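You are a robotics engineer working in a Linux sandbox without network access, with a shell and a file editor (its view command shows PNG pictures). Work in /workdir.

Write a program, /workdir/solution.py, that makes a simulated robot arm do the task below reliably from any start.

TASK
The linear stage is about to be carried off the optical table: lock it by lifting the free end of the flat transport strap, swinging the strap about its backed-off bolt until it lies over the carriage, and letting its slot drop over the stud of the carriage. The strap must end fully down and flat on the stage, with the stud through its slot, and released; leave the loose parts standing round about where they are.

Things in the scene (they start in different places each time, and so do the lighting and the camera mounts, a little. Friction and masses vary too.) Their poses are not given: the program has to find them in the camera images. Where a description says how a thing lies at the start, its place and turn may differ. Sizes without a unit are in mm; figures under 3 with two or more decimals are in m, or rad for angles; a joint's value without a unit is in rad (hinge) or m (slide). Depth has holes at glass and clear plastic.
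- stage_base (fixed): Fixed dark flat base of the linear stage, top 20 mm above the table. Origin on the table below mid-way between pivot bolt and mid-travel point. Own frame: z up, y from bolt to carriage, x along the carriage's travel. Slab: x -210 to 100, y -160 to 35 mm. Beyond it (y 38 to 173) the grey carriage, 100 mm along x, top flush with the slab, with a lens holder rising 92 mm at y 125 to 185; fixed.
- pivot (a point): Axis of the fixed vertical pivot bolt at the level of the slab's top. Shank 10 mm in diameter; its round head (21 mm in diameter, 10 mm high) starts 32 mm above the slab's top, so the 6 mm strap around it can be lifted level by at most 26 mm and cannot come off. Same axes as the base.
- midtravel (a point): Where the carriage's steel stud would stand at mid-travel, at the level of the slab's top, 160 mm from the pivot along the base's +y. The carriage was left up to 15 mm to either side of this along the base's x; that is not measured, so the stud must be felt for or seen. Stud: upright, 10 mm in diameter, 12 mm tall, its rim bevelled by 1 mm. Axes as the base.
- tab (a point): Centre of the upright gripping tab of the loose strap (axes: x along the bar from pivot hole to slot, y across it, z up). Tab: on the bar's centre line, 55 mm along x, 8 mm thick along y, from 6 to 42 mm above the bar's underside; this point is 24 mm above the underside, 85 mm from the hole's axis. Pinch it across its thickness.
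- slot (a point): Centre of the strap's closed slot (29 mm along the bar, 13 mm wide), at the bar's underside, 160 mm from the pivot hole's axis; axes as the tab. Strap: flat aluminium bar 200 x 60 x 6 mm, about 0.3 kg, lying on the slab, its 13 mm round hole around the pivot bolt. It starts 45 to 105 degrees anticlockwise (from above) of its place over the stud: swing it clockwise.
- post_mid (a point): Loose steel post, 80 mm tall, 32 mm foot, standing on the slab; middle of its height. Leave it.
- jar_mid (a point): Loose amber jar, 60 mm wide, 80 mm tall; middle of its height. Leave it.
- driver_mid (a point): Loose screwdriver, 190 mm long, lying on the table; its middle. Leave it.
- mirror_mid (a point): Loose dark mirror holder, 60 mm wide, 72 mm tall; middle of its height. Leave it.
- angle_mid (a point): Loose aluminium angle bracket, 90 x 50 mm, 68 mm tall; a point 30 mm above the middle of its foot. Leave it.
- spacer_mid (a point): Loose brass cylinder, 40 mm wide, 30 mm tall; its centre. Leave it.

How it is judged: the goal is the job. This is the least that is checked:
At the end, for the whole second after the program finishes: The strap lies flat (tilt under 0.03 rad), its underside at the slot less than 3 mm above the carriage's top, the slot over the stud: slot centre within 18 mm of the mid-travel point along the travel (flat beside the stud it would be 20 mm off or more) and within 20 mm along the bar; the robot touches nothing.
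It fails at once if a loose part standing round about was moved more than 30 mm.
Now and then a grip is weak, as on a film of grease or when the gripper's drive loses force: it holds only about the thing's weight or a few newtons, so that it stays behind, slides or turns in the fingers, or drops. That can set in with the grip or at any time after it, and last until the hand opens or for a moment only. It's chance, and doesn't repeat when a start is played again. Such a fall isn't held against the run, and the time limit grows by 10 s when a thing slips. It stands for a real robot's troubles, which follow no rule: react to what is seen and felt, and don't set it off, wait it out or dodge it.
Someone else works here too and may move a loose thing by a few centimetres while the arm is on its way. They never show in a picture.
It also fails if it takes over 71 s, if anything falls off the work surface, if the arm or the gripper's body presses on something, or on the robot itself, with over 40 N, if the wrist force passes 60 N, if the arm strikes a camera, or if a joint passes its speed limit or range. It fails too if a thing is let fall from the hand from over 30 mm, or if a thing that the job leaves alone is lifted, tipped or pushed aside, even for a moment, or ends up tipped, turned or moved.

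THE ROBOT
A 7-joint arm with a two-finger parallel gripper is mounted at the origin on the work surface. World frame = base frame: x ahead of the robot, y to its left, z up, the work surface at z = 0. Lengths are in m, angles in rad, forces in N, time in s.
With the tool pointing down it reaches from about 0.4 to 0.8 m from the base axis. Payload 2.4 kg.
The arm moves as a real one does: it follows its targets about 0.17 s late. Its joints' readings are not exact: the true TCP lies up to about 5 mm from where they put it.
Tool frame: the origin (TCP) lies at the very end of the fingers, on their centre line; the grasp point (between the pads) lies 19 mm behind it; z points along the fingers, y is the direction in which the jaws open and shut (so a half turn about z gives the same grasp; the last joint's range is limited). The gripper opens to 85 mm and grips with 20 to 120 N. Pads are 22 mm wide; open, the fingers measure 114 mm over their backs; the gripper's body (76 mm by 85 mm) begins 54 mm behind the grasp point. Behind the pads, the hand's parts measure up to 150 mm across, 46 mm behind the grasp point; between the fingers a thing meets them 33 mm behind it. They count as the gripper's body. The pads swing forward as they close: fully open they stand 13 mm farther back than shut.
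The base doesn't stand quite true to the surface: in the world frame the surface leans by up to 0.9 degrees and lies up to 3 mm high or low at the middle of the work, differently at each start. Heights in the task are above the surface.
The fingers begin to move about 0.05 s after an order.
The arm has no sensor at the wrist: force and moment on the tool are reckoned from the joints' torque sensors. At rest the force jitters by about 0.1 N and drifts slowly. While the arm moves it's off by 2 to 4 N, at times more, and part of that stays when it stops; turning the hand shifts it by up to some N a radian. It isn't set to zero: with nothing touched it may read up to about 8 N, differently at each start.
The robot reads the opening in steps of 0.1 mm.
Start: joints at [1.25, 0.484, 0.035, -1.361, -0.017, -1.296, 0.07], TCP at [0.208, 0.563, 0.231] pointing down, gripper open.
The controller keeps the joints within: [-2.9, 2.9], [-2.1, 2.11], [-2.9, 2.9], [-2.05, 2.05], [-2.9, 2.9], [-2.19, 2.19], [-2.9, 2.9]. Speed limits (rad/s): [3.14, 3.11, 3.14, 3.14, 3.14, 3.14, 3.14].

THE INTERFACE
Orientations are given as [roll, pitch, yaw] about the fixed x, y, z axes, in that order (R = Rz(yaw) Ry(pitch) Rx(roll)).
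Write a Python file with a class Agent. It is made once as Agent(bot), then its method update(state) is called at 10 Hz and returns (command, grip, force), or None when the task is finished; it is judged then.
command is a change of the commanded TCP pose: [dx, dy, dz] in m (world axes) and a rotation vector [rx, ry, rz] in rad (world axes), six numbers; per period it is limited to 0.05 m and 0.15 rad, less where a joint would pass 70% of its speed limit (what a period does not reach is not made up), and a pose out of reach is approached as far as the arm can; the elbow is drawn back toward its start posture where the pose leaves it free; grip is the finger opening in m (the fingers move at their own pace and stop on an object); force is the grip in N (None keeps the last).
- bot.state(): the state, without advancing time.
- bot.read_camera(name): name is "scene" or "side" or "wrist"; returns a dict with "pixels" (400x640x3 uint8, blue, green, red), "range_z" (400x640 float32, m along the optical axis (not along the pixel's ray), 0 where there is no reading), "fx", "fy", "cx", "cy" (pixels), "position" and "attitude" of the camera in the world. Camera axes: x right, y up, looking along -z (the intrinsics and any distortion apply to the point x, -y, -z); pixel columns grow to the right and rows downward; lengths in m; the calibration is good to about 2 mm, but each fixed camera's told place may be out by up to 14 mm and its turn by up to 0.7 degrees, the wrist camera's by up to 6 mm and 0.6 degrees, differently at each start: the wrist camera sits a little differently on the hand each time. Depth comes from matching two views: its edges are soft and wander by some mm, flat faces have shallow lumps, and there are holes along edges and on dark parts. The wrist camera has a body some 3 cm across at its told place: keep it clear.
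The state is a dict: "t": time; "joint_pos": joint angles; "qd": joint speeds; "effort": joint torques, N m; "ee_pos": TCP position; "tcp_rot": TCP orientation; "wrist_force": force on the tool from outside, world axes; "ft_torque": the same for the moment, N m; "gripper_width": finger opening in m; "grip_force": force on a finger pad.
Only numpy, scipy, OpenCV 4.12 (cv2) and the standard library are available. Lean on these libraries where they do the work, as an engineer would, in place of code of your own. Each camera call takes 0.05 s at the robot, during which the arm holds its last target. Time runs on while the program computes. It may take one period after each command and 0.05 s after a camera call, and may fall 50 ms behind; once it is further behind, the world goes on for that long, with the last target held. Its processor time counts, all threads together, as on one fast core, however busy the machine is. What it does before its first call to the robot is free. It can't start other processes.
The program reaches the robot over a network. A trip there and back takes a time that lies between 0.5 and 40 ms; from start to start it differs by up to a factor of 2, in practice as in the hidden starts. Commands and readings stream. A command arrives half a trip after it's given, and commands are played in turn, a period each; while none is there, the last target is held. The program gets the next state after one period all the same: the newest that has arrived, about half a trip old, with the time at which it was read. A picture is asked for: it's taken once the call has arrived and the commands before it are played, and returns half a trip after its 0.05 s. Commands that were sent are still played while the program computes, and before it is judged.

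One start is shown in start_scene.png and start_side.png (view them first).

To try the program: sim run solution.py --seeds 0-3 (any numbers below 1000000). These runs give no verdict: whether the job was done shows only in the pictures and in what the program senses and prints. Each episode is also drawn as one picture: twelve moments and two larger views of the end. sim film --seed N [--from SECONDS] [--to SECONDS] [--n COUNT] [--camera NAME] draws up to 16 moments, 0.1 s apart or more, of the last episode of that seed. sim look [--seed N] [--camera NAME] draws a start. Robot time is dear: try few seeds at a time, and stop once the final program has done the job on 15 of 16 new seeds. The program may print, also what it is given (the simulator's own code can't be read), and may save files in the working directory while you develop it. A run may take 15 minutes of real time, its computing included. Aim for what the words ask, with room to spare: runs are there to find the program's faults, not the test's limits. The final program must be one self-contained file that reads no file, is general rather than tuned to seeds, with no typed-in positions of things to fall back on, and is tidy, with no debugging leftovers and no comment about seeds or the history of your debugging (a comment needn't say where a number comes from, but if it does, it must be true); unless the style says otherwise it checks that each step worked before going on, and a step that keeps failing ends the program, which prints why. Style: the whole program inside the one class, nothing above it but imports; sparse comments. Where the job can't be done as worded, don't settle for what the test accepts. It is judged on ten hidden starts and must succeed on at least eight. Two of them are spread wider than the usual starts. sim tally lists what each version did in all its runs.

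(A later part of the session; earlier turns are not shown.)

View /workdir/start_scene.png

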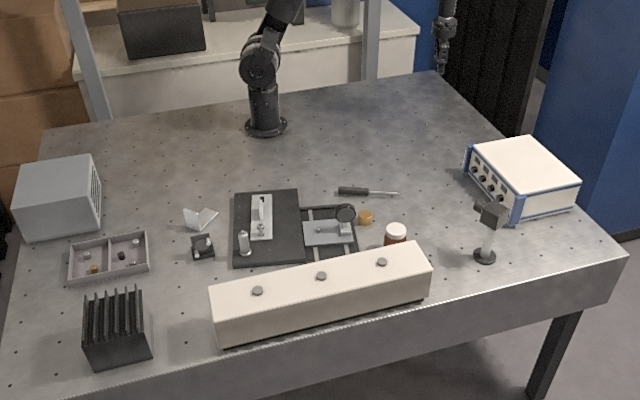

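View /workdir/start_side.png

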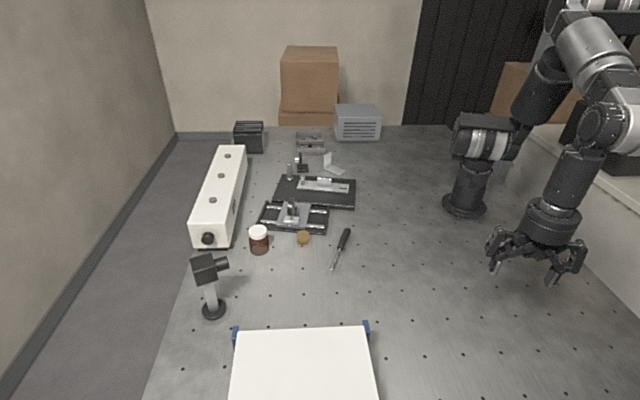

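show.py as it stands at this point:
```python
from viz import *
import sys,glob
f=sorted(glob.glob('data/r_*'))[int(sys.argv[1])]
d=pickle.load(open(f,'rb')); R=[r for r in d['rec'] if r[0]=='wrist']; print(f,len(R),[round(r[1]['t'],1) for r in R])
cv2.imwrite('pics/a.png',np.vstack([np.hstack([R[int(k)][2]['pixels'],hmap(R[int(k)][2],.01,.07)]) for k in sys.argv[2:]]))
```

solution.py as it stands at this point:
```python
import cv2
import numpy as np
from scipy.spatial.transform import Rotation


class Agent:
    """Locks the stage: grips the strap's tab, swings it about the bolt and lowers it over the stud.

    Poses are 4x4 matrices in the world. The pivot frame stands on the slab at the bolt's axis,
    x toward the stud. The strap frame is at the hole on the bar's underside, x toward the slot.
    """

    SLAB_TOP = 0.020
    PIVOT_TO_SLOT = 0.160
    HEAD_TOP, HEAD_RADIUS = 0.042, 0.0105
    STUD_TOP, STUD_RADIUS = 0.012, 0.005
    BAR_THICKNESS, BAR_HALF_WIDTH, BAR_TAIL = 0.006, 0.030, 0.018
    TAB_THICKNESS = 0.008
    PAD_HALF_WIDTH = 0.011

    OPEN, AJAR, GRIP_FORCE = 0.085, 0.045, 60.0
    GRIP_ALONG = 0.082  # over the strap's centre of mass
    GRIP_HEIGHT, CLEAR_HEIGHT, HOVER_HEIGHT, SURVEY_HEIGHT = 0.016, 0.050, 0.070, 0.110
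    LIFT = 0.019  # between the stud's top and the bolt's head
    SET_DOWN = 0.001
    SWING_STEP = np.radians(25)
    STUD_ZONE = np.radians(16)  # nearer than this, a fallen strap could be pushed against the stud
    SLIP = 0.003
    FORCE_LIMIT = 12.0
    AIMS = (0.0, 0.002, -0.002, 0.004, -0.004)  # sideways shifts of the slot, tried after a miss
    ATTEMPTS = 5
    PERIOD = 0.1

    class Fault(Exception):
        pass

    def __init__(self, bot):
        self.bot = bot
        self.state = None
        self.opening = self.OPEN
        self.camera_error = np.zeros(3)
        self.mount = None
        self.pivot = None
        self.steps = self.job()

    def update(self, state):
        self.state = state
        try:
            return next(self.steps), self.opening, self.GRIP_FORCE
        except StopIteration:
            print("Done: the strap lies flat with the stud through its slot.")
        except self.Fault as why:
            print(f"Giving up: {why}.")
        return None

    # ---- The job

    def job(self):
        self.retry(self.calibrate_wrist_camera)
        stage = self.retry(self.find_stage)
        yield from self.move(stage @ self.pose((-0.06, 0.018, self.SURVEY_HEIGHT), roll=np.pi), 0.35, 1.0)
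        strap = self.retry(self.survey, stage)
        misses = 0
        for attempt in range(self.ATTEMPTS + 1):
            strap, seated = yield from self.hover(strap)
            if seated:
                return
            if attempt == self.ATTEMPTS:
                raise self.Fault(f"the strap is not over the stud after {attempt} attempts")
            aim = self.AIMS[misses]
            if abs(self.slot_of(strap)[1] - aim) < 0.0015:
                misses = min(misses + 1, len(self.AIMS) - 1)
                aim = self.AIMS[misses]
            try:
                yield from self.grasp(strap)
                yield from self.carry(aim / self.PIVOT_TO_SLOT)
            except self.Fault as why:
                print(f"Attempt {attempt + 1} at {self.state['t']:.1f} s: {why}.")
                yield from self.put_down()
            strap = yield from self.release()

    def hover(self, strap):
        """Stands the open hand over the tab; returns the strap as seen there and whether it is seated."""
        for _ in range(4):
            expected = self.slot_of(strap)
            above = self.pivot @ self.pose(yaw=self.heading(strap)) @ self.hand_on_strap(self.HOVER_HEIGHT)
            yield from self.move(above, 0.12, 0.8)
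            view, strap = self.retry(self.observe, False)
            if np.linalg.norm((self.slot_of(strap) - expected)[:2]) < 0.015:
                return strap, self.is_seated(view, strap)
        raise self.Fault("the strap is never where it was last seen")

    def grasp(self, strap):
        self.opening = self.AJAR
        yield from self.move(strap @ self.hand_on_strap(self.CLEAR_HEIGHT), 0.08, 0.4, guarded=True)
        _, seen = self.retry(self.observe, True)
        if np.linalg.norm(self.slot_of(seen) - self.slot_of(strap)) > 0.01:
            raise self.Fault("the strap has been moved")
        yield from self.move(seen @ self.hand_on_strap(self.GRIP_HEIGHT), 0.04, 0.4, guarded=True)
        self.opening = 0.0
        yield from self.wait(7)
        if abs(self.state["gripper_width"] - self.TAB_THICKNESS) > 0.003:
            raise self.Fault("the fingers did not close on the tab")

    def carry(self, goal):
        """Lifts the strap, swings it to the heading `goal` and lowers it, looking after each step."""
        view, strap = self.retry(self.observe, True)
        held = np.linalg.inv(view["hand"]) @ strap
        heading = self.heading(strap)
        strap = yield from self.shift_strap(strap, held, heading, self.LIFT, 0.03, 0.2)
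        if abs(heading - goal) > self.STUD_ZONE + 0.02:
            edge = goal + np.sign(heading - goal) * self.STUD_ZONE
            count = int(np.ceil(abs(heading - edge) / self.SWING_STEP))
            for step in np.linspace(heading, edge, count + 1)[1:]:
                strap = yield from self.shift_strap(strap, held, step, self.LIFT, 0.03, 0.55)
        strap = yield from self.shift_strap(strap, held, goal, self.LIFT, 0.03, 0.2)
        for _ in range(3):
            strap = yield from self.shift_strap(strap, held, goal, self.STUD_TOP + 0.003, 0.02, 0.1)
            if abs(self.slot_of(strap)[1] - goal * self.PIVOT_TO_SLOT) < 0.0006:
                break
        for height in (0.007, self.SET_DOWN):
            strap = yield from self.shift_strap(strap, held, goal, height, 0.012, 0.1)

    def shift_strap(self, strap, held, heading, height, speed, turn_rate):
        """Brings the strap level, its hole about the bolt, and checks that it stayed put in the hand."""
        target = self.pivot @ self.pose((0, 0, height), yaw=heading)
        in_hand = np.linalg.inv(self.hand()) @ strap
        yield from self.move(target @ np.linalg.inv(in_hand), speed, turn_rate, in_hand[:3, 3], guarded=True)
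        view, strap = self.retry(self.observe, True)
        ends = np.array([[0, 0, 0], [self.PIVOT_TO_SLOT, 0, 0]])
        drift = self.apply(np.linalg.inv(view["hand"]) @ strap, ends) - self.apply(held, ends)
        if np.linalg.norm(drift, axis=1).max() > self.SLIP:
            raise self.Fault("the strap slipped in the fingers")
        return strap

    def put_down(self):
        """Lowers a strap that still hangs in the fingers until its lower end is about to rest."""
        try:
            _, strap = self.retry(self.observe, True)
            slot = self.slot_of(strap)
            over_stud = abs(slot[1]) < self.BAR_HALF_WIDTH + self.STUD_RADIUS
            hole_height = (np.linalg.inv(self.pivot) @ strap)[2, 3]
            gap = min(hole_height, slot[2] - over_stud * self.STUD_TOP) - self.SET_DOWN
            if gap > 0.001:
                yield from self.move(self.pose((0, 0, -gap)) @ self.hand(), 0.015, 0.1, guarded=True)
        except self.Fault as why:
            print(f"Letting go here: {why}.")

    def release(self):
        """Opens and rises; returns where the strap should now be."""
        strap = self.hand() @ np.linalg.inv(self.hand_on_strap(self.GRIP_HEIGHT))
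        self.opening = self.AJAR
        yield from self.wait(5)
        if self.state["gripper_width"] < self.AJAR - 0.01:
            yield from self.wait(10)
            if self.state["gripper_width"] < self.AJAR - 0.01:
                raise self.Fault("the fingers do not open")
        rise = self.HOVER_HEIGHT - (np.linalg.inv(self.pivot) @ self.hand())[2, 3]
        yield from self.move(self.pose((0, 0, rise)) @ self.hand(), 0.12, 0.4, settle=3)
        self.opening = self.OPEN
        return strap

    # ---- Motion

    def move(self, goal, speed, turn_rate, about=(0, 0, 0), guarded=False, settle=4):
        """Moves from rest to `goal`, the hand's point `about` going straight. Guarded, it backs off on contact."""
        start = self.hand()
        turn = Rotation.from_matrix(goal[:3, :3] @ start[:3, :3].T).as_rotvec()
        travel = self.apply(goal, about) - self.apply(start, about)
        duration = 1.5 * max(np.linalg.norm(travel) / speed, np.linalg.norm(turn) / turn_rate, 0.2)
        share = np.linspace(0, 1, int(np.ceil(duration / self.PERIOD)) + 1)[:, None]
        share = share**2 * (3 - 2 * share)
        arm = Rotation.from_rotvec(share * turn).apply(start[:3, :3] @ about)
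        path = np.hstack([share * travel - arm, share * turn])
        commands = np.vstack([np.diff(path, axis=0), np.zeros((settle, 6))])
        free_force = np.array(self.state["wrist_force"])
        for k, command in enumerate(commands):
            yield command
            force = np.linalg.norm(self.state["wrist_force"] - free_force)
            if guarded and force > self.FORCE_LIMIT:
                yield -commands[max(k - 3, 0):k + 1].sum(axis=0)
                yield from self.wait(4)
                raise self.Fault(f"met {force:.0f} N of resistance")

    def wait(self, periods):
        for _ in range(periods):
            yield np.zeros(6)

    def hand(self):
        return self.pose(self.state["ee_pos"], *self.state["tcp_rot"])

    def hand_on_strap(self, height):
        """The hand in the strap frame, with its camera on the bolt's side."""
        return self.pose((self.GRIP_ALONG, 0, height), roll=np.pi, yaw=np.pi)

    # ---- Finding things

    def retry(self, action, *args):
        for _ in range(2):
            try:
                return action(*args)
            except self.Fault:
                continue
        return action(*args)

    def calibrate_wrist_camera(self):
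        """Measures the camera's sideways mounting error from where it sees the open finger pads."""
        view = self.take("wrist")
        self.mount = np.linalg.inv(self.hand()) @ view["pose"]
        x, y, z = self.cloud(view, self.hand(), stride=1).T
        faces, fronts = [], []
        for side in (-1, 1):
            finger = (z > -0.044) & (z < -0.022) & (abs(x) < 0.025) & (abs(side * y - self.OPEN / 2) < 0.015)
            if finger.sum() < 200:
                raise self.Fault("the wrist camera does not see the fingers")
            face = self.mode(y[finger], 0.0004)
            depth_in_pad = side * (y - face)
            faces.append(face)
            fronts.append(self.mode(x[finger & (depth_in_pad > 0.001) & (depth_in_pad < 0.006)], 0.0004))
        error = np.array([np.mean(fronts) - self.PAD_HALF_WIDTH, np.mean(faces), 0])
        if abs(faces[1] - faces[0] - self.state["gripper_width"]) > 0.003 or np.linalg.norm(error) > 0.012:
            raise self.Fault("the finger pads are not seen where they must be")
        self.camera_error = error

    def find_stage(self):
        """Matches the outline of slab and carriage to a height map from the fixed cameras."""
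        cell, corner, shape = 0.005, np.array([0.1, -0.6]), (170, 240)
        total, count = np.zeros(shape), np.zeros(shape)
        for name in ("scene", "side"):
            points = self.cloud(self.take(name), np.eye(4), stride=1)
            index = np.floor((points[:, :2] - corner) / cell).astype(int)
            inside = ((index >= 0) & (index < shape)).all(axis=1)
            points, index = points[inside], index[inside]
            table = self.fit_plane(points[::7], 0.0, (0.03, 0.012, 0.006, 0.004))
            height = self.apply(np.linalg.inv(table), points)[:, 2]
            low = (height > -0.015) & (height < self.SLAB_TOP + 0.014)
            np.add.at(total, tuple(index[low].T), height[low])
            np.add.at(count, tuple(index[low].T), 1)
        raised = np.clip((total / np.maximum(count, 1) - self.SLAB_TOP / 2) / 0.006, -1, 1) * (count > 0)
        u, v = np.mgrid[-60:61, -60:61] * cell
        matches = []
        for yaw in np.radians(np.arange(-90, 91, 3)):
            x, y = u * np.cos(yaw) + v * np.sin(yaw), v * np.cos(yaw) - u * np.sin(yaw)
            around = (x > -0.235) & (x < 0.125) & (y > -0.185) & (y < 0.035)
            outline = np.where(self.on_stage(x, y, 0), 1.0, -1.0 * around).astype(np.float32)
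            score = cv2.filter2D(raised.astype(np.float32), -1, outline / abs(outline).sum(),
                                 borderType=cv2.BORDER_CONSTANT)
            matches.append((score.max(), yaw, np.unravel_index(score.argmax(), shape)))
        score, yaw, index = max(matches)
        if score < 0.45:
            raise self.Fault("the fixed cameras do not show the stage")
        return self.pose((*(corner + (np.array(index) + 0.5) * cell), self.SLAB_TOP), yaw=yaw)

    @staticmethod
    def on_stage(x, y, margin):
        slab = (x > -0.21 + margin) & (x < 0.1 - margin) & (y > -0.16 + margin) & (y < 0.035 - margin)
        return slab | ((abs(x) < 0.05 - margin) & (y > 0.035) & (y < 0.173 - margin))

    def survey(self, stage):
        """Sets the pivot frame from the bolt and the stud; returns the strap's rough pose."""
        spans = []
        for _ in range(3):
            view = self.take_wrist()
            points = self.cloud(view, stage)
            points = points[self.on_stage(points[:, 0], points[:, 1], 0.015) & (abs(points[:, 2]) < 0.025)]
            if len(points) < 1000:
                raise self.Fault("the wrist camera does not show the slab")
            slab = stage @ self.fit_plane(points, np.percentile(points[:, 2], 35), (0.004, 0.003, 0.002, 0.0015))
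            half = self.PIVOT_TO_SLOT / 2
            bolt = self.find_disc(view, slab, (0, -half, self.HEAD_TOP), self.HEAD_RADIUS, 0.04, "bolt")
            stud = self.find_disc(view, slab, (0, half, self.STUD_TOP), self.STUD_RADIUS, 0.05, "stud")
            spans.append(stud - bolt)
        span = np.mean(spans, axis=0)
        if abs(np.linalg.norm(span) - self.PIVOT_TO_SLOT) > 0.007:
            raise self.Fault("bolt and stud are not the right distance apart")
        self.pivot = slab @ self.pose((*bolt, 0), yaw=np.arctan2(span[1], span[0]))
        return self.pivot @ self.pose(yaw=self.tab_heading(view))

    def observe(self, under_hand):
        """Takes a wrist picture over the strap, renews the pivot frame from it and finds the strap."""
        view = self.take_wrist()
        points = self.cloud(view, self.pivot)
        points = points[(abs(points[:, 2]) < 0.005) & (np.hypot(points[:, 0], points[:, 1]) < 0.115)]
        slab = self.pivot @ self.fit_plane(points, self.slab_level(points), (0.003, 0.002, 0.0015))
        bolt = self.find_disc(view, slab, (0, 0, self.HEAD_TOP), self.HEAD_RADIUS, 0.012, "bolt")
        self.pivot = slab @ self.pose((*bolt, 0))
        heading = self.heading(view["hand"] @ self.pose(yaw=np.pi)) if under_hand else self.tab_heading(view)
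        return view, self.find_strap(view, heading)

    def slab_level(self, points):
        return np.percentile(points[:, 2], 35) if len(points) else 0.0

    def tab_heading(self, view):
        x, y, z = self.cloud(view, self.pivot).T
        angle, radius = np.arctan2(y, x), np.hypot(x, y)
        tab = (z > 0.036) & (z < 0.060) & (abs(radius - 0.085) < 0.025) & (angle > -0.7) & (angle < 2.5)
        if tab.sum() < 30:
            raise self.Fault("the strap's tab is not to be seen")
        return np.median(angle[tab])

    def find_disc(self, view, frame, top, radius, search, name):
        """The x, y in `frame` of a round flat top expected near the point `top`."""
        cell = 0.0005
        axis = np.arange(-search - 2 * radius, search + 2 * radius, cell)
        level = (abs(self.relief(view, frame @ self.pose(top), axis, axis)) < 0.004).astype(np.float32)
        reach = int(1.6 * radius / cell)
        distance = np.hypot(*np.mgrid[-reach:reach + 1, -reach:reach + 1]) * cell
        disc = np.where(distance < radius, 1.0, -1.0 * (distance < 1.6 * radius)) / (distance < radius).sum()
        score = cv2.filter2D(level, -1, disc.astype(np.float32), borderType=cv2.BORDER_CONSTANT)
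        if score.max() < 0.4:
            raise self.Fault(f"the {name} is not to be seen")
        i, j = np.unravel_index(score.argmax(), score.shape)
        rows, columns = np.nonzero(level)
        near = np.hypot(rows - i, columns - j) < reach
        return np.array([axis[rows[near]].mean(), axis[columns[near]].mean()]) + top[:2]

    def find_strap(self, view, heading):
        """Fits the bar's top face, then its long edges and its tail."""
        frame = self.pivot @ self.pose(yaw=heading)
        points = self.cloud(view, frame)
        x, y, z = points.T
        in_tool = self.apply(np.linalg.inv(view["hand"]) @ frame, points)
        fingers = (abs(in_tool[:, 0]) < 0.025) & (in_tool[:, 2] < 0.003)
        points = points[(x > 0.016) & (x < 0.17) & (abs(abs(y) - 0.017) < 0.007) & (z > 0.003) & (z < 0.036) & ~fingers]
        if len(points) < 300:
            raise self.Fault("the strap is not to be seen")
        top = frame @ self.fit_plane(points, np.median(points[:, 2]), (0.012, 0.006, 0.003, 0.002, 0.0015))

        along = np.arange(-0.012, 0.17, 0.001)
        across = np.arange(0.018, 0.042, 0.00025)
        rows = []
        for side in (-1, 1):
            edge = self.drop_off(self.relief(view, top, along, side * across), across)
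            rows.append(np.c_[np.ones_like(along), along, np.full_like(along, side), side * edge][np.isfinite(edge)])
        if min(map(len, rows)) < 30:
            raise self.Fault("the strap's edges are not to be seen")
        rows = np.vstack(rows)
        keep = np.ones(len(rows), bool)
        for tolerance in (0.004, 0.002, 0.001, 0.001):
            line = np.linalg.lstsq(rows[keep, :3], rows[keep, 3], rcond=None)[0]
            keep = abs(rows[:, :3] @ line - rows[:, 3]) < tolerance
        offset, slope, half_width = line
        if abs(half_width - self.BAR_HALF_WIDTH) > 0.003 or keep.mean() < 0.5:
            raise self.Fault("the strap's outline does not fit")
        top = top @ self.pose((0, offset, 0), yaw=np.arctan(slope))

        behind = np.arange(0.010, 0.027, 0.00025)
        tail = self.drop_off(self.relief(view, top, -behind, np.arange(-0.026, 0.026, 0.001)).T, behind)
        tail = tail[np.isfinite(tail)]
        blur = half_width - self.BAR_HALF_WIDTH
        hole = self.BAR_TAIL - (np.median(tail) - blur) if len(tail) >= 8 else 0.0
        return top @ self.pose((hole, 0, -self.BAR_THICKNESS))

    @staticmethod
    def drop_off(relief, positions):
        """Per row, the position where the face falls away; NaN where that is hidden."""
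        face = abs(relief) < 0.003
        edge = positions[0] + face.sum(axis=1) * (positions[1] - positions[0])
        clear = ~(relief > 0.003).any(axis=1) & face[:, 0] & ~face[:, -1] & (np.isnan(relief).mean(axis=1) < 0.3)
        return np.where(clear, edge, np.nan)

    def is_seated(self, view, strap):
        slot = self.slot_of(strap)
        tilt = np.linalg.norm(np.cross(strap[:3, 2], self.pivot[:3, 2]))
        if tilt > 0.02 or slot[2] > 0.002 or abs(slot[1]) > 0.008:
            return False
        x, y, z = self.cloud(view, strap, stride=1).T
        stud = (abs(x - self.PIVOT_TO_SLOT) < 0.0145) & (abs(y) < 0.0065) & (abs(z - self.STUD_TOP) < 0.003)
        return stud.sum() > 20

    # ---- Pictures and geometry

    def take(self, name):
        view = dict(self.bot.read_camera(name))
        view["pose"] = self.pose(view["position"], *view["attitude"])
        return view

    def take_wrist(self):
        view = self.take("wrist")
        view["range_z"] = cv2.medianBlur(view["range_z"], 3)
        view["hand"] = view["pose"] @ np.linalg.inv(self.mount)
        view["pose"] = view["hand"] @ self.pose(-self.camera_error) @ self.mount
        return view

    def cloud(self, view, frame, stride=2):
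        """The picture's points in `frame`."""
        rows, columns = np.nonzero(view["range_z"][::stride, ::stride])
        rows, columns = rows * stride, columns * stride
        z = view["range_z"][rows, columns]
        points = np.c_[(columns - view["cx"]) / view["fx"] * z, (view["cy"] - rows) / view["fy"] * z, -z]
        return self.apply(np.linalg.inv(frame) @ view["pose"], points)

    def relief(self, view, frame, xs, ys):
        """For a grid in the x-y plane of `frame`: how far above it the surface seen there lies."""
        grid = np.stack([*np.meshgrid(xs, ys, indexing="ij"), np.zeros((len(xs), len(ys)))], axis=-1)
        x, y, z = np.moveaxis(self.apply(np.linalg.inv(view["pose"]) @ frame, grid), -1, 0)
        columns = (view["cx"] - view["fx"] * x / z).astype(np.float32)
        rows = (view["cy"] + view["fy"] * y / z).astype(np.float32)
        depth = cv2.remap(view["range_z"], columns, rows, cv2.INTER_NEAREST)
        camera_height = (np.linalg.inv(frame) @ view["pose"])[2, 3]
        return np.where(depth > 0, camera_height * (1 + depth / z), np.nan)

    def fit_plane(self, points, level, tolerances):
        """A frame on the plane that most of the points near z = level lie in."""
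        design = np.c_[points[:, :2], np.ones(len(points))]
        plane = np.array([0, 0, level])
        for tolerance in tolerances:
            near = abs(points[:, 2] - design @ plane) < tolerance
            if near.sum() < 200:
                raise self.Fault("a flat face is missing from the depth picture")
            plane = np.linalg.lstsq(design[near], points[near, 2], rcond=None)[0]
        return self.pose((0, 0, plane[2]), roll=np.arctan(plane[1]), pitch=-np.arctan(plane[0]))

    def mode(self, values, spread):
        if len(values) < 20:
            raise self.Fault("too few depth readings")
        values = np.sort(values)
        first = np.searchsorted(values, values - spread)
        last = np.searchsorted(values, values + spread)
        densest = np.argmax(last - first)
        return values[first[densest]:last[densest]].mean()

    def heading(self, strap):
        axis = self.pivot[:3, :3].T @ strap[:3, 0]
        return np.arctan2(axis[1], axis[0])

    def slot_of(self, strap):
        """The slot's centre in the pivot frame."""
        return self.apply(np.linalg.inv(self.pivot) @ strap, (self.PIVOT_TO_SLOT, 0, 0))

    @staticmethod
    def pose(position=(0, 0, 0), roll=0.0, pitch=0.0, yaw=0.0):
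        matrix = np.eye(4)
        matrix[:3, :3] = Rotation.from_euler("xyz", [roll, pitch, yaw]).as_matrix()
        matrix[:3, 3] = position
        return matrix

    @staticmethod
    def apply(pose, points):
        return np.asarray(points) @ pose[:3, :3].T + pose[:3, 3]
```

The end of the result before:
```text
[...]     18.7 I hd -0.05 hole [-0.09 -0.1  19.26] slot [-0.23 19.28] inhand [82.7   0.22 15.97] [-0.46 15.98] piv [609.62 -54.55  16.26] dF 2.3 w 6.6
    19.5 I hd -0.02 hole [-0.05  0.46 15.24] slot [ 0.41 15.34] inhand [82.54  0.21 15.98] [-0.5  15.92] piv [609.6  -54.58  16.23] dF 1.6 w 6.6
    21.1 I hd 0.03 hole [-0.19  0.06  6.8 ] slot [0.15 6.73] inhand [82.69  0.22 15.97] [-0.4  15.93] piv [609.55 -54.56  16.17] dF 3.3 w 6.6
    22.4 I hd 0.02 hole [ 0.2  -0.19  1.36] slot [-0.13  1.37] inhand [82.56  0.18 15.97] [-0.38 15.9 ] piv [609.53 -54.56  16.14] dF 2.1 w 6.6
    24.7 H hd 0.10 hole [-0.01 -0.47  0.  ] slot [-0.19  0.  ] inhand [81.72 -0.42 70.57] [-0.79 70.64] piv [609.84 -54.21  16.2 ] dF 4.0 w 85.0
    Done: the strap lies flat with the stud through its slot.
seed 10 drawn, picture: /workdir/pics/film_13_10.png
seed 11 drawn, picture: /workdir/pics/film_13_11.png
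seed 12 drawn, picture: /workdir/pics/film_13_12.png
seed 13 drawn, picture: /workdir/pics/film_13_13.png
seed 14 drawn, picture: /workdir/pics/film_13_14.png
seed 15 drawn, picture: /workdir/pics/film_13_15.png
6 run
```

```bash
cd /workdir; python3 - <<'E'
import pickle,glob,numpy as np
np.set_printoptions(precision=1,suppress=True,linewidth=170)
for f in sorted(glob.glob('data/r_*')):
    d=pickle.load(open(f,'rb')); T=d['log'][-1]['t']; print(f,T)
    if abs(T-38.2)<.2 or abs(T-21.8)<.05:
        for s in d['log']:
            if 7<s['t']<9.7 or (14<s['t']<16.2 and T>30): print('%.1f'%s['t'],s['ee_pos']*1e3,s['wrist_force'],s['ft_torque'].round(2),'%.1f %.1f'%(s['gripper_width']*1e3,s['grip_force']))
E
```

```text
data/r_17992218029.pkl 22.9583
data/r_17992218038.pkl 21.1
data/r_17992218857.pkl 33.5167
data/r_17992219133.pkl 21.8
7.1 [513.9 -31.   42.5] [2.6 4.7 2.1] [-0.6  0.7 -0.8] 45.0 0.0
7.2 [513.9 -30.9  39.2] [4.  5.6 2. ] [-0.6  0.8 -0.8] 45.0 0.0
7.3 [513.8 -30.9  36.5] [3.1 4.8 3.9] [-0.7  1.  -0.8] 45.0 0.0
7.4 [513.8 -30.9  34.5] [2.7 6.1 4.3] [-0.8  1.  -1. ] 45.0 0.0
7.5 [513.8 -30.8  33.4] [3.  6.1 4.7] [-0.8  1.2 -0.9] 45.0 0.0
7.6 [513.9 -30.8  32.9] [1.9 5.5 4.4] [-0.7  1.  -0.9] 45.0 0.0
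7.7 [513.8 -30.8  32.6] [2.2 5.5 4.2] [-0.7  0.9 -0.9] 45.0 0.0
7.8 [513.6 -30.8  32.2] [2.5 5.5 4. ] [-0.7  1.  -0.9] 45.0 0.0
7.9 [513.5 -30.9  32. ] [2.3 5.2 3.8] [-0.7  0.9 -0.8] 39.1 0.0
8.0 [513.6 -30.8  32.1] [2.2 5.3 3.7] [-0.7  0.9 -0.9] 24.3 0.0
8.1 [513.7 -30.8  32.4] [2.3 5.2 3.8] [-0.7  0.9 -0.8] 9.2 0.0
8.2 [513.9 -30.8  32.7] [2.6 6.  3.5] [-0.8  0.9 -0.9] 7.0 60.6
8.3 [513.9 -30.8  32.7] [2.5 5.8 3.6] [-0.8  0.8 -0.9] 7.0 60.7
8.4 [513.9 -30.8  32.7] [2.7 5.9 3.3] [-0.8  0.8 -0.9] 7.0 60.7
8.5 [513.9 -30.8  32.7] [2.7 5.9 3.3] [-0.8  0.9 -1. ] 7.0 60.7
8.6 [513.8 -30.8  32.7] [2.1 5.9 2.5] [-0.8  0.9 -0.9] 7.0 60.5
8.7 [513.7 -30.8  32.8] [2.  6.1 1.3] [-0.8  0.9 -1. ] 7.0 60.3
8.8 [513.9 -30.9  33.7] [1.3 5.4 0.2] [-0.7  0.7 -0.9] 7.0 60.3
8.9 [513.4 -30.9  35.3] [1.7 4.7 0.9] [-0.6  0.8 -0.8] 7.0 60.3
9.0 [512.8 -31.   37.5] [2.9 4.4 0.9] [-0.6  0.9 -0.7] 7.0 60.3
9.1 [512.8 -31.1  40.1] [ 2.8  3.4 -0.1] [-0.4  0.7 -0.5] 7.0 60.3
9.2 [513.3 -31.2  43.1] [ 2.6  3.1 -0.7] [-0.4  0.6 -0.5] 7.0 60.3
9.3 [513.5 -31.3  45.9] [ 3.4  3.8 -3. ] [-0.4  0.3 -0.6] 7.0 60.3
9.4 [513.6 -31.4  48.2] [ 3.   4.8 -2.1] [-0.5  0.4 -0.7] 7.0 60.3
9.5 [513.7 -31.5  50. ] [ 3.   5.1 -2.9] [-0.5  0.2 -0.8] 7.0 60.3
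9.6 [513.7 -31.5  51.1] [ 2.8  6.  -3.1] [-0.6  0.1 -0.9] 7.0 60.3
data/r_17992219206.pkl 23.2833
data/r_17992219325.pkl 40.1667
data/r_17992219364.pkl 38.2417
7.0 [527.8  44.   41.5] [4.8 6.  0.5] [-1.2  0.9  0.2] 45.0 0.0
7.2 [527.8  44.   39.5] [ 3.6  4.6 -0.4] [-1.1  0.8  0.1] 45.0 0.0
7.2 [527.8  44.   38.4] [2.9 4.9 0.5] [-1.1  0.6  0.3] 45.0 0.0
7.3 [527.9  44.   38. ] [2.2 4.9 0.6] [-1.   0.4  0.3] 45.0 0.0
7.5 [527.9  44.   37.7] [2.3 4.3 0.7] [-0.9  0.4  0.3] 45.0 0.0
7.5 [527.7  44.   37.4] [2.5 4.2 0.4] [-0.9  0.5  0.2] 45.0 0.0
7.7 [527.6  44.   37.1] [2.2 4.1 0.5] [-0.8  0.4  0.2] 39.1 0.0
7.8 [527.6  43.9  37.1] [2.2 4.1 0.3] [-0.9  0.5  0.2] 24.3 0.0
7.8 [527.7  44.   37.4] [2.5 4.  0.4] [-0.8  0.5  0.2] 9.2 0.0
8.0 [527.9  44.   37.7] [ 3.   3.3 -0.6] [-0.9  0.6  0.1] 6.6 63.1
8.1 [527.9  44.   37.7] [ 3.1  3.5 -0.2] [-0.8  0.6  0.1] 6.6 63.2
8.2 [527.8  44.   37.6] [ 2.9  3.5 -0.9] [-0.8  0.5  0.1] 7.5 25.4
8.2 [527.7  44.   37.6] [ 3.   3.6 -1.5] [-0.8  0.6  0.1] 7.7 16.1
8.4 [527.7  44.   37.7] [ 2.7  3.5 -1.6] [-0.8  0.7  0.1] 7.7 15.9
8.5 [527.9  44.   38. ] [ 3.   4.  -2.2] [-1.   0.9  0.1] 7.7 15.8
8.6 [528.1  44.   39. ] [ 3.1  4.9 -2.2] [-1.2  0.7  0.3] 7.7 15.3
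8.7 [527.6  43.9  40.5] [ 3.1  4.8 -2. ] [-1.1  0.7  0.2] 7.7 14.5
8.8 [526.9  43.8  42.5] [ 2.5  5.  -2.1] [-1.1  0.7  0.3] 7.7 13.5
8.9 [527.1  43.8  45.2] [ 0.3  5.7 -2.1] [-1.4  0.3  0.7] 7.6 12.3
9.0 [527.4  43.6  48.2] [ 1.8  5.5 -1.3] [-1.2  0.4  0.5] 7.5 15.5
9.1 [527.6  43.6  50.9] [2.1 5.2 0.2] [-1.1  0.3  0.4] 7.5 15.5
9.2 [527.7  43.6  53.2] [2.4 4.4 0. ] [-0.9  0.4  0.3] 7.5 15.5
9.3 [527.8  43.7  55. ] [ 2.7  4.1 -0.3] [-0.8  0.5  0.2] 7.3 15.5
9.4 [527.8  44.   56. ] [ 2.3  3.6 -0.7] [-0.8  0.4  0.2] 7.3 15.5
9.5 [527.8  44.   56.4] [ 2.3  3.  -0.7] [-0.6  0.5  0.1] 7.3 15.5
9.6 [527.9  44.   56.5] [ 2.1  3.2 -1. ] [-0.6  0.5  0.1] 7.2 15.5
14.0 [527.7  44.2  40.6] [2.2 4.3 1. ] [-0.8  0.3  0.3] 45.0 0.0
14.1 [527.7  44.2  38.6] [2.8 4.7 1.1] [-0.9  0.4  0.3] 45.0 0.0
14.2 [527.7  44.2  37.4] [1.9 4.6 0.8] [-0.9  0.3  0.4] 45.0 0.0
14.3 [527.8  44.2  37.1] [1.7 5.1 0.7] [-1.1  0.3  0.5] 45.0 0.0
14.4 [527.8  44.2  37. ] [2.  5.1 0.9] [-1.   0.3  0.4] 45.0 0.0
14.5 [527.9  44.2  37. ] [1.7 4.9 0.9] [-0.9  0.3  0.4] 45.0 0.0
14.6 [527.8  44.2  36.9] [1.8 4.9 0.8] [-1.   0.3  0.4] 39.1 0.0
14.7 [527.8  44.2  36.9] [2.  4.8 0.8] [-1.   0.3  0.4] 24.3 0.0
14.8 [527.8  44.2  36.9] [2.1 4.8 0.7] [-1.   0.3  0.4] 9.2 0.0
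14.9 [528.   44.2  37. ] [ 1.3  6.  12.2] [-1.   0.5  0.4] 6.8 64.7
15.0 [528.   44.2  37. ] [ 1.3  6.  11.9] [-0.9  0.5  0.4] 6.8 64.6
15.1 [528.   44.2  37. ] [ 1.1  6.4 11.8] [-0.8  0.5  0.4] 6.8 64.6
15.2 [528.   44.2  37. ] [ 0.6  5.8 12.1] [-0.9  0.6  0.4] 6.8 64.7
15.4 [528.   44.2  37. ] [ 0.2  5.4 12.2] [-1.   0.6  0.4] 6.8 64.8
15.5 [528.   44.2  37. ] [ 0.4  5.7 11.3] [-1.   0.6  0.4] 6.8 64.7
15.6 [527.9  44.1  37.1] [ 2.1  5.1 -0.3] [-1.   0.2  0.5] 6.8 62.9
15.7 [527.   44.   37.9] [ 0.9  6.1 -1.5] [-1.3  0.2  0.7] 6.8 62.6
15.8 [527.1  44.   37.9] [ 0.6  6.1 -1.9] [-1.3  0.2  0.7] 6.8 62.6
15.9 [527.8  44.2  37.8] [ 0.9  5.6 -2.8] [-1.3  0.2  0.6] 6.8 62.6
16.0 [528.   44.2  37.5] [ 0.1  5.6 -3.1] [-1.3  0.1  0.7] 6.8 62.6
16.1 [528.   44.2  37.3] [ 0.3  5.4 -3.1] [-1.3  0.1  0.7] 6.8 62.6
data/r_17992219367.pkl 21.6667
data/r_17992219500.pkl 24.7
```

```bash
cd /workdir; python3 - <<'E'
import pickle,glob,numpy as np
np.set_printoptions(precision=1,suppress=True,linewidth=170)
d=pickle.load(open('data/r_17992219325.pkl','rb'))
for s in d['log']:
    if 7.9<s['t']<12.5: print('%.1f'%s['t'],s['ee_pos']*1e3,s['wrist_force'],'%.1f %.1f'%(s['gripper_width']*1e3,s['grip_force']))
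for f in sorted(glob.glob('data/r_*')):
    d=pickle.load(open(f,'rb')); g=np.array([s['grip_force'] for s in d['log'] if s['gripper_width']<.0075]); print(f,np.percentile(g,[0,2,50,100]))
E
```

```text
8.0 [514.   47.8  35.9] [2.2 7.8 2.5] 24.3 0.0
8.1 [513.9  47.8  35.8] [2.1 7.6 2.3] 9.2 0.0
8.2 [514.   47.8  36. ] [1.8 7.2 3.8] 6.8 61.7
8.3 [514.   47.8  36. ] [1.8 7.4 3.4] 6.8 61.7
8.4 [514.   47.8  36. ] [2.1 7.5 1.9] 6.8 61.6
8.5 [513.9  47.8  36. ] [2.2 7.7 1.2] 6.8 61.4
8.6 [513.8  47.8  36. ] [ 2.   7.6 -0.3] 6.8 61.2
8.7 [514.   47.9  36.3] [ 2.1  7.1 -0.3] 6.8 61.2
8.8 [514.   47.9  37.3] [ 1.8  6.7 -0.6] 6.8 61.2
8.9 [513.5  47.8  38.9] [ 1.   7.6 -1.3] 6.8 61.2
9.0 [513.   47.7  41. ] [ 2.7  7.8 -1.6] 6.8 61.1
9.1 [513.5  47.9  43.9] [ 1.5  8.4 -0.9] 6.5 65.4
9.2 [514.   48.   46.8] [ 0.8  7.8 -3. ] 6.5 65.4
9.3 [514.2  48.1  49.6] [ 0.7  6.4 -2.8] 6.5 65.4
9.4 [514.3  48.2  51.9] [ 0.9  6.8 -3.6] 6.5 65.4
9.5 [514.4  48.3  53.7] [ 0.8  7.  -2.6] 6.5 65.4
9.6 [514.4  48.3  54.7] [ 1.4  7.2 -2.5] 6.5 65.4
9.7 [514.4  48.3  55.1] [ 1.9  7.  -2.2] 6.5 65.4
9.8 [514.4  48.3  55.2] [ 1.7  6.7 -2.2] 6.5 65.4
9.9 [514.5  48.3  55.3] [ 2.1  7.1 -1.8] 6.5 65.4
10.1 [514.7  48.3  55.4] [ 1.9  7.1 -1.8] 6.5 65.4
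10.2 [514.7  48.3  55.4] [ 1.9  7.3 -2. ] 6.5 65.4
10.3 [514.7  48.4  55.3] [ 1.8  7.3 -2.3] 6.5 65.4
10.4 [515.2  48.5  55.3] [ 1.1  6.6 -1.9] 6.5 65.4
10.5 [515.2  48.5  54.4] [ 1.1  6.7 -1.9] 6.5 65.4
10.6 [514.8  48.4  52.7] [ 1.8  6.2 -1.9] 6.5 65.4
10.7 [514.6  48.3  51. ] [ 1.8  6.9 -2.2] 6.5 65.4
10.8 [514.5  48.3  49.3] [ 2.1  7.7 -2.2] 6.5 65.4
10.9 [514.4  48.3  47.8] [ 2.6  8.  -2.2] 6.5 65.4
11.0 [514.4  48.3  46.3] [ 2.3  8.8 -2. ] 6.5 65.4
11.1 [514.4  48.3  44.9] [ 1.6  8.6 -2.2] 6.5 65.4
11.2 [514.4  48.3  43.7] [ 1.4  8.5 -1.7] 6.5 65.4
11.3 [514.4  48.3  42.7] [ 1.2  8.9 -2.1] 6.5 65.4
11.4 [514.4  48.3  41.9] [ 1.   8.3 -1.8] 6.5 65.4
11.5 [514.4  48.3  41.5] [ 0.3  8.8 -1.9] 6.5 65.4
11.6 [514.4  48.3  41.4] [ 0.3  8.6 -2. ] 6.5 65.4
11.7 [514.4  48.3  41.3] [ 0.3  8.4 -2.1] 6.5 65.4
11.8 [514.4  48.3  41.3] [ 0.5  8.  -2. ] 6.5 65.4
11.9 [514.5  48.3  41.3] [1.  8.2 1.5] 12.4 0.0
12.0 [514.5  48.2  41.3] [0.9 8.1 1.2] 27.2 0.0
12.1 [514.5  48.2  41.3] [0.9 7.9 0.7] 42.2 0.0
12.2 [514.5  48.3  41.2] [0.9 8.1 0.9] 45.0 0.0
12.3 [514.5  48.3  41.2] [0.8 8.1 1.1] 45.0 0.0
12.4 [514.4  48.3  41.1] [0.5 8.3 0.8] 45.0 0.0
data/r_17992218029.pkl [61.9 61.9 61.9 62.3]
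data/r_17992218038.pkl [60.  60.  60.  60.6]
data/r_17992218857.pkl [61.9 61.9 62.7 64.9]
data/r_17992219133.pkl [60.2 60.2 60.2 60.7]
data/r_17992219206.pkl [59.4 59.4 59.4 59.9]
data/r_17992219325.pkl [61.1 61.2 63.6 65.4]
data/r_17992219364.pkl [15.5 15.5 62.9 64.8]
data/r_17992219367.pkl [62.  62.  62.  62.6]
data/r_17992219500.pkl [62.5 62.5 62.6 62.8]
```

```bash
cd /workdir; python3 - <<'E'
s=open('solution.py').read()
def rep(a,b):
    global s
    assert s.count(a)==1,a
    s=s.replace(a,b)
rep('''    STUD_ZONE = np.radians(16)  # nearer than this, a fallen strap could be pushed against the stud
''','''    STUD_EDGE = np.radians([15.0, 10.5])  # between these a fallen strap would run into the stud
''')
rep('''        self.pivot = None
''','''        self.pivot = None
        self.free_force = np.zeros(3)
''')
rep('''        if abs(heading - goal) > self.STUD_ZONE + 0.02:
            edge = goal + np.sign(heading - goal) * self.STUD_ZONE
            count = int(np.ceil(abs(heading - edge) / self.SWING_STEP))
            for step in np.linspace(heading, edge, count + 1)[1:]:
                strap = yield from self.shift_strap(strap, held, step, self.LIFT, 0.03, 0.55)
''','''        before, past = np.sign(heading) * self.STUD_EDGE
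        if abs(heading) > abs(before):
            count = int(np.ceil(abs(heading - before) / self.SWING_STEP))
            for step in np.linspace(heading, before, count + 1)[1:]:
                strap = yield from self.shift_strap(strap, held, step, self.LIFT, 0.03, 0.55)
        if abs(heading) > abs(past):
            strap = yield from self.shift_strap(strap, held, past, self.LIFT, 0.03, 0.06)
''')
rep('''        yield from self.move(target @ np.linalg.inv(in_hand), speed, turn_rate, in_hand[:3, 3], guarded=True)
''','''        yield from self.move(target @ np.linalg.inv(in_hand), speed, turn_rate, in_hand[:3, 3],
                             guarded=True, holding=True)
''')
rep('''about=(0, 0, 0), guarded=False, settle=4):''','''about=(0, 0, 0), guarded=False, holding=False):''')
rep('''np.zeros((settle, 6))''','''np.zeros((4, 6))''')
rep(''', 0.12, 0.4, settle=3)''',''', 0.12, 0.4)''')
rep('''        free_force = np.array(self.state["wrist_force"])
        for k, command in enumerate(commands):
            yield command
            force = np.linalg.norm(self.state["wrist_force"] - free_force)
            if guarded and force > self.FORCE_LIMIT:
                yield -commands[max(k - 3, 0):k + 1].sum(axis=0)
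                yield from self.wait(4)
                raise self.Fault(f"met {force:.0f} N of resistance")
''','''        allowed = self.FORCE_LIMIT + self.contact_force()  # closing pads press the strap on the slab
        for k, command in enumerate(commands):
            yield command
            force = self.contact_force()
            blocked = guarded and force > allowed
            slack = holding and self.state["grip_force"] < self.GRIP_FORCE / 2
            if blocked or slack:
                retreat = -commands[k::-1]
                yield retreat[:2].sum(axis=0)
                yield retreat[2:4].sum(axis=0)
                yield from self.wait(4)
                raise self.Fault(f"met {force:.0f} N of resistance" if blocked else "the grip went slack")
        self.free_force = np.array(self.state["wrist_force"])

    def contact_force(self):
        return np.linalg.norm(self.state["wrist_force"] - self.free_force)
''')
open('solution.py','w').write(s)
E
cat solution.py dbg_tail.py > dbg.py
cat dbg.py - > dbgB.py <<'E'
B2=Agent
class Agent(B2):
    done=False
    def shift_strap(s,strap,held,heading,height,speed,rate):
        if rate==0.06 and not s.done:
            s.done=True
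            s.opening=.014; yield from s.wait(5)
            s.opening=0; yield from s.wait(6)
            print('dropped; F',s.contact_force())
        return (yield from super().shift_strap(strap,held,heading,height,speed,rate))
E
sim run dbgB.py --seeds 12 | cut -c1-190
```

```text
seed 12: ran (35.98 s, 0.13 s of it while the program computed)
  peaks (forces smoothed over 0.04 s; joint_speed as a share of its limit): {'wrist_N': 18.99, 'joint_speed': 0.17}
  printed:
    camerr [0.89 1.02 0.  ] pivot [603.47  10.08  21.63] stud dir 79.6
    5.0 H hd 75.91 hole [ 0.31 -0.15  0.02] slot [155.04   0.01] inhand [80.74  0.03 70.08] [ 1.55 70.  ] piv [602.17   9.54  21.75] dF 5.7 w 85.0
    5.8 I hd 75.89 hole [ 0.28 -0.16  0.02] slot [155.02   0.05] inhand [82.35 -0.49 49.08] [-0.58 49.23] piv [602.21   9.6   21.73] dF 2.6 w 45.0
    8.2 I hd 75.81 hole [0.44 0.03 0.11] slot [155.15   0.22] inhand [81.7   0.05 16.57] [-0.16 16.32] piv [602.2    9.58  21.7 ] dF 3.7 w 6.6
    9.7 I hd 75.83 hole [ 0.01 -0.69 19.33] slot [154.44  19.18] inhand [82.02 -0.   16.55] [-0.16 16.31] piv [602.21   9.65  21.64] dF 4.0 w 6.6
    11.2 I hd 55.49 hole [ 0.12  0.61 18.79] slot [132.46  19.18] inhand [82.01  0.09 16.54] [-0.22 16.34] piv [602.56   9.55  21.83] dF 4.0 w 6.6
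    12.6 I hd 35.23 hole [ 0.36  0.49 18.41] slot [92.78 18.79] inhand [82.05  0.13 16.55] [-0.39 16.36] piv [602.94   9.23  21.94] dF 4.8 w 6.6
    14.1 I hd 15.06 hole [ 0.08 -0.02 18.94] slot [41.57 19.17] inhand [82.    0.13 16.53] [-0.17 16.4 ] piv [603.04   9.01  21.95] dF 2.4 w 6.6
    dropped; F 5.38262338433332
    Attempt 1 at 18.0 s: met 19 N of resistance.
    18.0 I hd 12.97 hole [-0.26 -1.82  0.01] slot [34.1   0.11] inhand [81.96 -3.48 36.35] [ 2.68 35.92] piv [603.06   9.05  21.79] dF 15.4 w 4.8
    20.3 H hd 13.00 hole [-0.27 -1.82  0.02] slot [34.18  0.02] inhand [82.55 -1.64 70.59] [ 4.59 70.61] piv [603.22   9.14  21.7 ] dF 4.0 w 85.0
    21.1 I hd 13.02 hole [-0.51 -1.77  0.  ] slot [34.27  0.06] inhand [82.07  0.25 50.16] [ 0.34 50.06] piv [603.14   9.27  21.71] dF 3.8 w 45.0
    23.6 I hd 13.10 hole [-0.21 -1.88 -0.02] slot [34.39  0.17] inhand [81.82 -0.06 15.93] [ 0.09 15.77] piv [602.92   9.19  21.76] dF 2.2 w 6.8
    25.0 I hd 13.06 hole [ 0.35  0.34 18.65] slot [36.49 18.53] inhand [81.83  0.01 15.91] [-0.03 15.96] piv [603.07   9.19  21.74] dF 14.1 w 6.8
    26.7 I hd 10.44 hole [-0.    0.07 19.23] slot [29.08 19.25] inhand [81.62  0.07 15.92] [ 0.01 15.94] piv [603.03   9.09  21.74] dF 3.0 w 6.8
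    28.5 I hd -0.09 hole [ 0.06  0.1  18.87] slot [-0.16 19.11] inhand [81.56  0.11 15.93] [-0.15 15.88] piv [603.13   9.02  21.75] dF 2.4 w 6.8
    29.4 I hd 0.10 hole [-0.12 -0.15 15.08] slot [ 0.14 15.09] inhand [81.65  0.08 15.95] [ 0.04 15.86] piv [603.09   8.97  21.74] dF 1.3 w 6.8
    30.9 I hd -0.10 hole [-0.29  0.05  6.9 ] slot [-0.23  6.91] inhand [81.94  0.14 15.95] [-0.19 15.88] piv [603.05   8.98  21.74] dF 2.4 w 6.8
    32.2 I hd -0.00 hole [ 0.13 -0.15  1.06] slot [-0.16  1.04] inhand [81.71  0.12 15.97] [-0.22 15.9 ] piv [602.96   9.1   21.73] dF 2.2 w 6.8
    34.6 H hd -0.07 hole [ 0.12 -0.05  0.04] slot [-0.26 -0.01] inhand [82.3  -0.11 70.58] [-0.68 70.71] piv [603.33   8.98  21.64] dF 2.3 w 85.0
    Done: the strap lies flat with the stud through its slot.
seed 12 drawn, picture: /workdir/pics/film_14_12.png
1 run
```

```bash
cd /workdir; python3 - <<'E'
s=open('solution.py').read()
def rep(a,b):
    global s
    assert s.count(a)==1,a
    s=s.replace(a,b)
rep('''    def slab_level(self, points):
        return np.percentile(points[:, 2], 35) if len(points) else 0.0

''','')
rep("self.fit_plane(points, self.slab_level(points), (0.003, 0.002, 0.0015))","self.fit_plane(points, (0.003, 0.002, 0.0015))")
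rep("self.fit_plane(points, np.percentile(points[:, 2], 35), (0.004, 0.003, 0.002, 0.0015))","self.fit_plane(points, (0.004, 0.003, 0.002, 0.0015))")
rep('''            if len(points) < 1000:
                raise self.Fault("the wrist camera does not show the slab")
''','')
rep('''        points = points[(x > 0.016) & (x < 0.17) & (abs(abs(y) - 0.017) < 0.007) & (z > 0.003) & (z < 0.036) & ~fingers]
        if len(points) < 300:
            raise self.Fault("the strap is not to be seen")
        top = frame @ self.fit_plane(points, np.median(points[:, 2]), (0.012, 0.006, 0.003, 0.002, 0.0015))
''','''        beside_tab = (x > 0.016) & (x < 0.17) & (abs(abs(y) - 0.017) < 0.007) & (z > 0.003) & (z < 0.036)
        top = frame @ self.fit_plane(points[beside_tab & ~fingers], (0.012, 0.006, 0.003, 0.002, 0.0015))
''')
rep("self.fit_plane(points[::7], 0.0, (0.03, 0.012, 0.006, 0.004))","self.fit_plane(points[abs(points[:, 2]) < 0.05][::7], (0.02, 0.012, 0.006, 0.004))")
rep('''    def fit_plane(self, points, level, tolerances):
        """A frame on the plane that most of the points near z = level lie in."""
        design = np.c_[points[:, :2], np.ones(len(points))]
        plane = np.array([0, 0, level])
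''','''    def fit_plane(self, points, tolerances):
        """A frame on the near-level plane that most of the points lie in."""
        design = np.c_[points[:, :2], np.ones(len(points))]
        plane = np.array([0, 0, np.percentile(points[:, 2], 35) if len(points) else 0.0])
''')
rep('''                yield from self.put_down()
''','''                if self.opening == self.SHUT:
                    yield from self.put_down()
''')
rep("OPEN, AJAR, GRIP_FORCE = 0.085, 0.045, 60.0","OPEN, AJAR, SHUT = 0.085, 0.045, 0.0\n    GRIP_FORCE = 60.0")
rep("self.opening = 0.0","self.opening = self.SHUT")
rep("    def mode(self, values, spread):","    def mode(self, values, spread=0.0004):")
rep("self.mode(y[finger], 0.0004)","self.mode(y[finger])")
rep("(depth_in_pad < 0.006)], 0.0004))","(depth_in_pad < 0.006)]))")
open('solution.py','w').write(s)
E
cat solution.py dbg_tail.py > dbg.py
cat dbg.py - > dbgC.py <<'E'
B2=Agent
class Agent(B2):
    done=False; fake=False
    def grasp(s,strap):
        if not s.fake:
            s.fake=True; strap=strap@s.pose(yaw=0.25)
        yield from super().grasp(strap)
    def shift_strap(s,strap,held,heading,height,speed,rate):
        r=yield from super().shift_strap(strap,held,heading,height,speed,rate)
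        if rate==0.06 and not s.done:
            s.done=True
            s.opening=.03; yield from s.wait(6)
            raise s.Fault('test drop')
        return r
E
sim run dbgC.py --seeds 13 | cut -c1-190; python3 show.py -1 5 -12 -11 -10
```

```text
seed 13: ran (40.28 s, 0.14 s of it while the program computed)
  peaks (forces smoothed over 0.04 s; joint_speed as a share of its limit): {'wrist_N': 13.06, 'joint_speed': 0.2}
  printed:
    camerr [-1.26  4.27  0.  ] pivot [597.49  40.6   20.53] stud dir 86.2
    5.2 H hd 88.86 hole [0.3  0.02 0.04] slot [159.99  -0.03] inhand [80.4  -0.22 71.22] [ 0.81 71.06] piv [595.53  40.01  19.38] dF 6.6 w 85.0
      fault the strap's outline does not fit
      fault the strap's outline does not fit
      fault the strap's outline does not fit
    Attempt 1 at 6.6 s: the strap's outline does not fit.
    8.9 H hd 88.94 hole [0.31 0.28 0.  ] slot [160.25  -0.03] inhand [81.39 -0.25 70.67] [-39.47  70.56] piv [595.53  40.31  19.18] dF 3.3 w 85.0
    9.8 H hd 88.84 hole [0.15 0.02 0.03] slot [159.98   0.03] inhand [82.27 -0.41 69.81] [-0.76 69.67] piv [595.48  40.23  19.32] dF 2.9 w 85.0
    10.7 I hd 88.90 hole [0.42 0.   0.  ] slot [159.97   0.01] inhand [81.91 -0.05 49.66] [ 0.22 49.77] piv [595.37  40.22  19.29] dF 2.6 w 45.0
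    13.1 I hd 88.85 hole [-0.39 -0.2  -0.01] slot [159.77   0.09] inhand [81.98  0.2  16.15] [ 0.05 16.03] piv [595.34  40.86  19.24] dF 2.1 w 6.8
    14.6 I hd 88.73 hole [-0.15  0.24 18.88] slot [160.2   18.87] inhand [82.12  0.35 16.2 ] [-0.08 16.09] piv [595.48  40.6   19.25] dF 18.6 w 6.8
    16.2 I hd 64.26 hole [ 0.8   0.15 18.92] slot [144.27  18.78] inhand [82.    0.44 16.19] [ 0.   16.09] piv [595.69  40.33  19.51] dF 2.8 w 6.8
    17.9 I hd 39.61 hole [ 0.3   0.38 18.23] slot [102.39  18.12] inhand [82.13  0.44 16.17] [-0.11 16.12] piv [595.84  40.03  19.67] dF 2.9 w 6.8
    19.5 I hd 14.98 hole [-0.02 -0.13 18.96] slot [41.23 18.8 ] inhand [82.12  0.55 16.22] [-0.02 16.11] piv [595.84  39.93  19.71] dF 3.0 w 6.8
    22.0 I hd 10.53 hole [ 0.   -0.31 19.49] slot [28.92 19.38] inhand [81.99  0.44 16.21] [ 0.01 16.13] piv [595.84  39.93  19.59] dF 2.7 w 6.8
    Attempt 2 at 22.6 s: test drop.
    24.8 H hd 12.41 hole [0.69 0.35 0.03] slot [34.73  0.04] inhand [81.34  0.63 70.38] [ 5.47 70.33] piv [595.68  39.84  19.55] dF 4.3 w 85.0
    25.7 I hd 12.47 hole [ 0.75  0.4  -0.03] slot [34.96  0.05] inhand [81.86 -0.08 50.34] [ 0.12 50.31] piv [595.8   39.9   19.53] dF 3.5 w 45.0
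    28.1 I hd 12.50 hole [ 0.67  0.62 -0.03] slot [35.25  0.13] inhand [81.64  0.27 16.08] [ 0.26 15.88] piv [595.85  40.29  19.46] dF 3.3 w 6.8
    29.6 I hd 12.39 hole [ 0.13  0.4  18.63] slot [34.73 18.54] inhand [81.66  0.33 16.06] [ 0.07 16.04] piv [595.79  40.1   19.47] dF 18.8 w 6.8
    31.0 I hd 10.56 hole [-0.02 -0.13 19.11] slot [29.19 19.21] inhand [81.59  0.37 16.13] [ 0.34 15.96] piv [595.68  40.12  19.48] dF 2.3 w 6.8
    32.8 I hd -0.08 hole [ 0.23  0.24 18.91] slot [ 0.02 18.77] inhand [81.74  0.44 16.09] [ 0.19 15.98] piv [595.76  40.    19.49] dF 2.5 w 6.8
    33.7 I hd 0.04 hole [ 0.01 -0.19 15.1 ] slot [-0.08 15.11] inhand [81.49  0.36 16.11] [ 0.17 15.97] piv [595.76  40.06  19.47] dF 1.5 w 6.8
    35.2 I hd -0.05 hole [-0.42  0.2   6.96] slot [0.06 6.89] inhand [81.85  0.45 16.07] [ 0.11 15.99] piv [595.83  40.11  19.44] dF 2.9 w 6.8
    36.5 I hd 0.03 hole [-0.03 -0.01  1.08] slot [0.09 1.04] inhand [81.76  0.45 16.07] [ 0.21 16.05] piv [595.86  40.23  19.43] dF 2.8 w 6.8
    38.9 H hd 0.02 hole [ 0.04 -0.03  0.04] slot [ 0.03 -0.01] inhand [82.59  0.68 71.05] [ 0.4  71.14] piv [595.63  39.68  19.49] dF 3.6 w 85.0
    Done: the strap lies flat with the stud through its slot.
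seed 13 drawn, picture: /workdir/pics/film_15_13.png
1 run
data/r_17992221077.pkl 27 [0.0, 3.1, 3.1, 3.1, 5.2, 6.6, 6.6, 6.6, 8.9, 9.8, 10.7, 13.1, 14.6, 16.2, 17.9, 19.5, 22.0, 24.8, 25.7, 28.1, 29.6, 31.0, 32.8, 33.7, 35.2, 36.5, 38.9]
```

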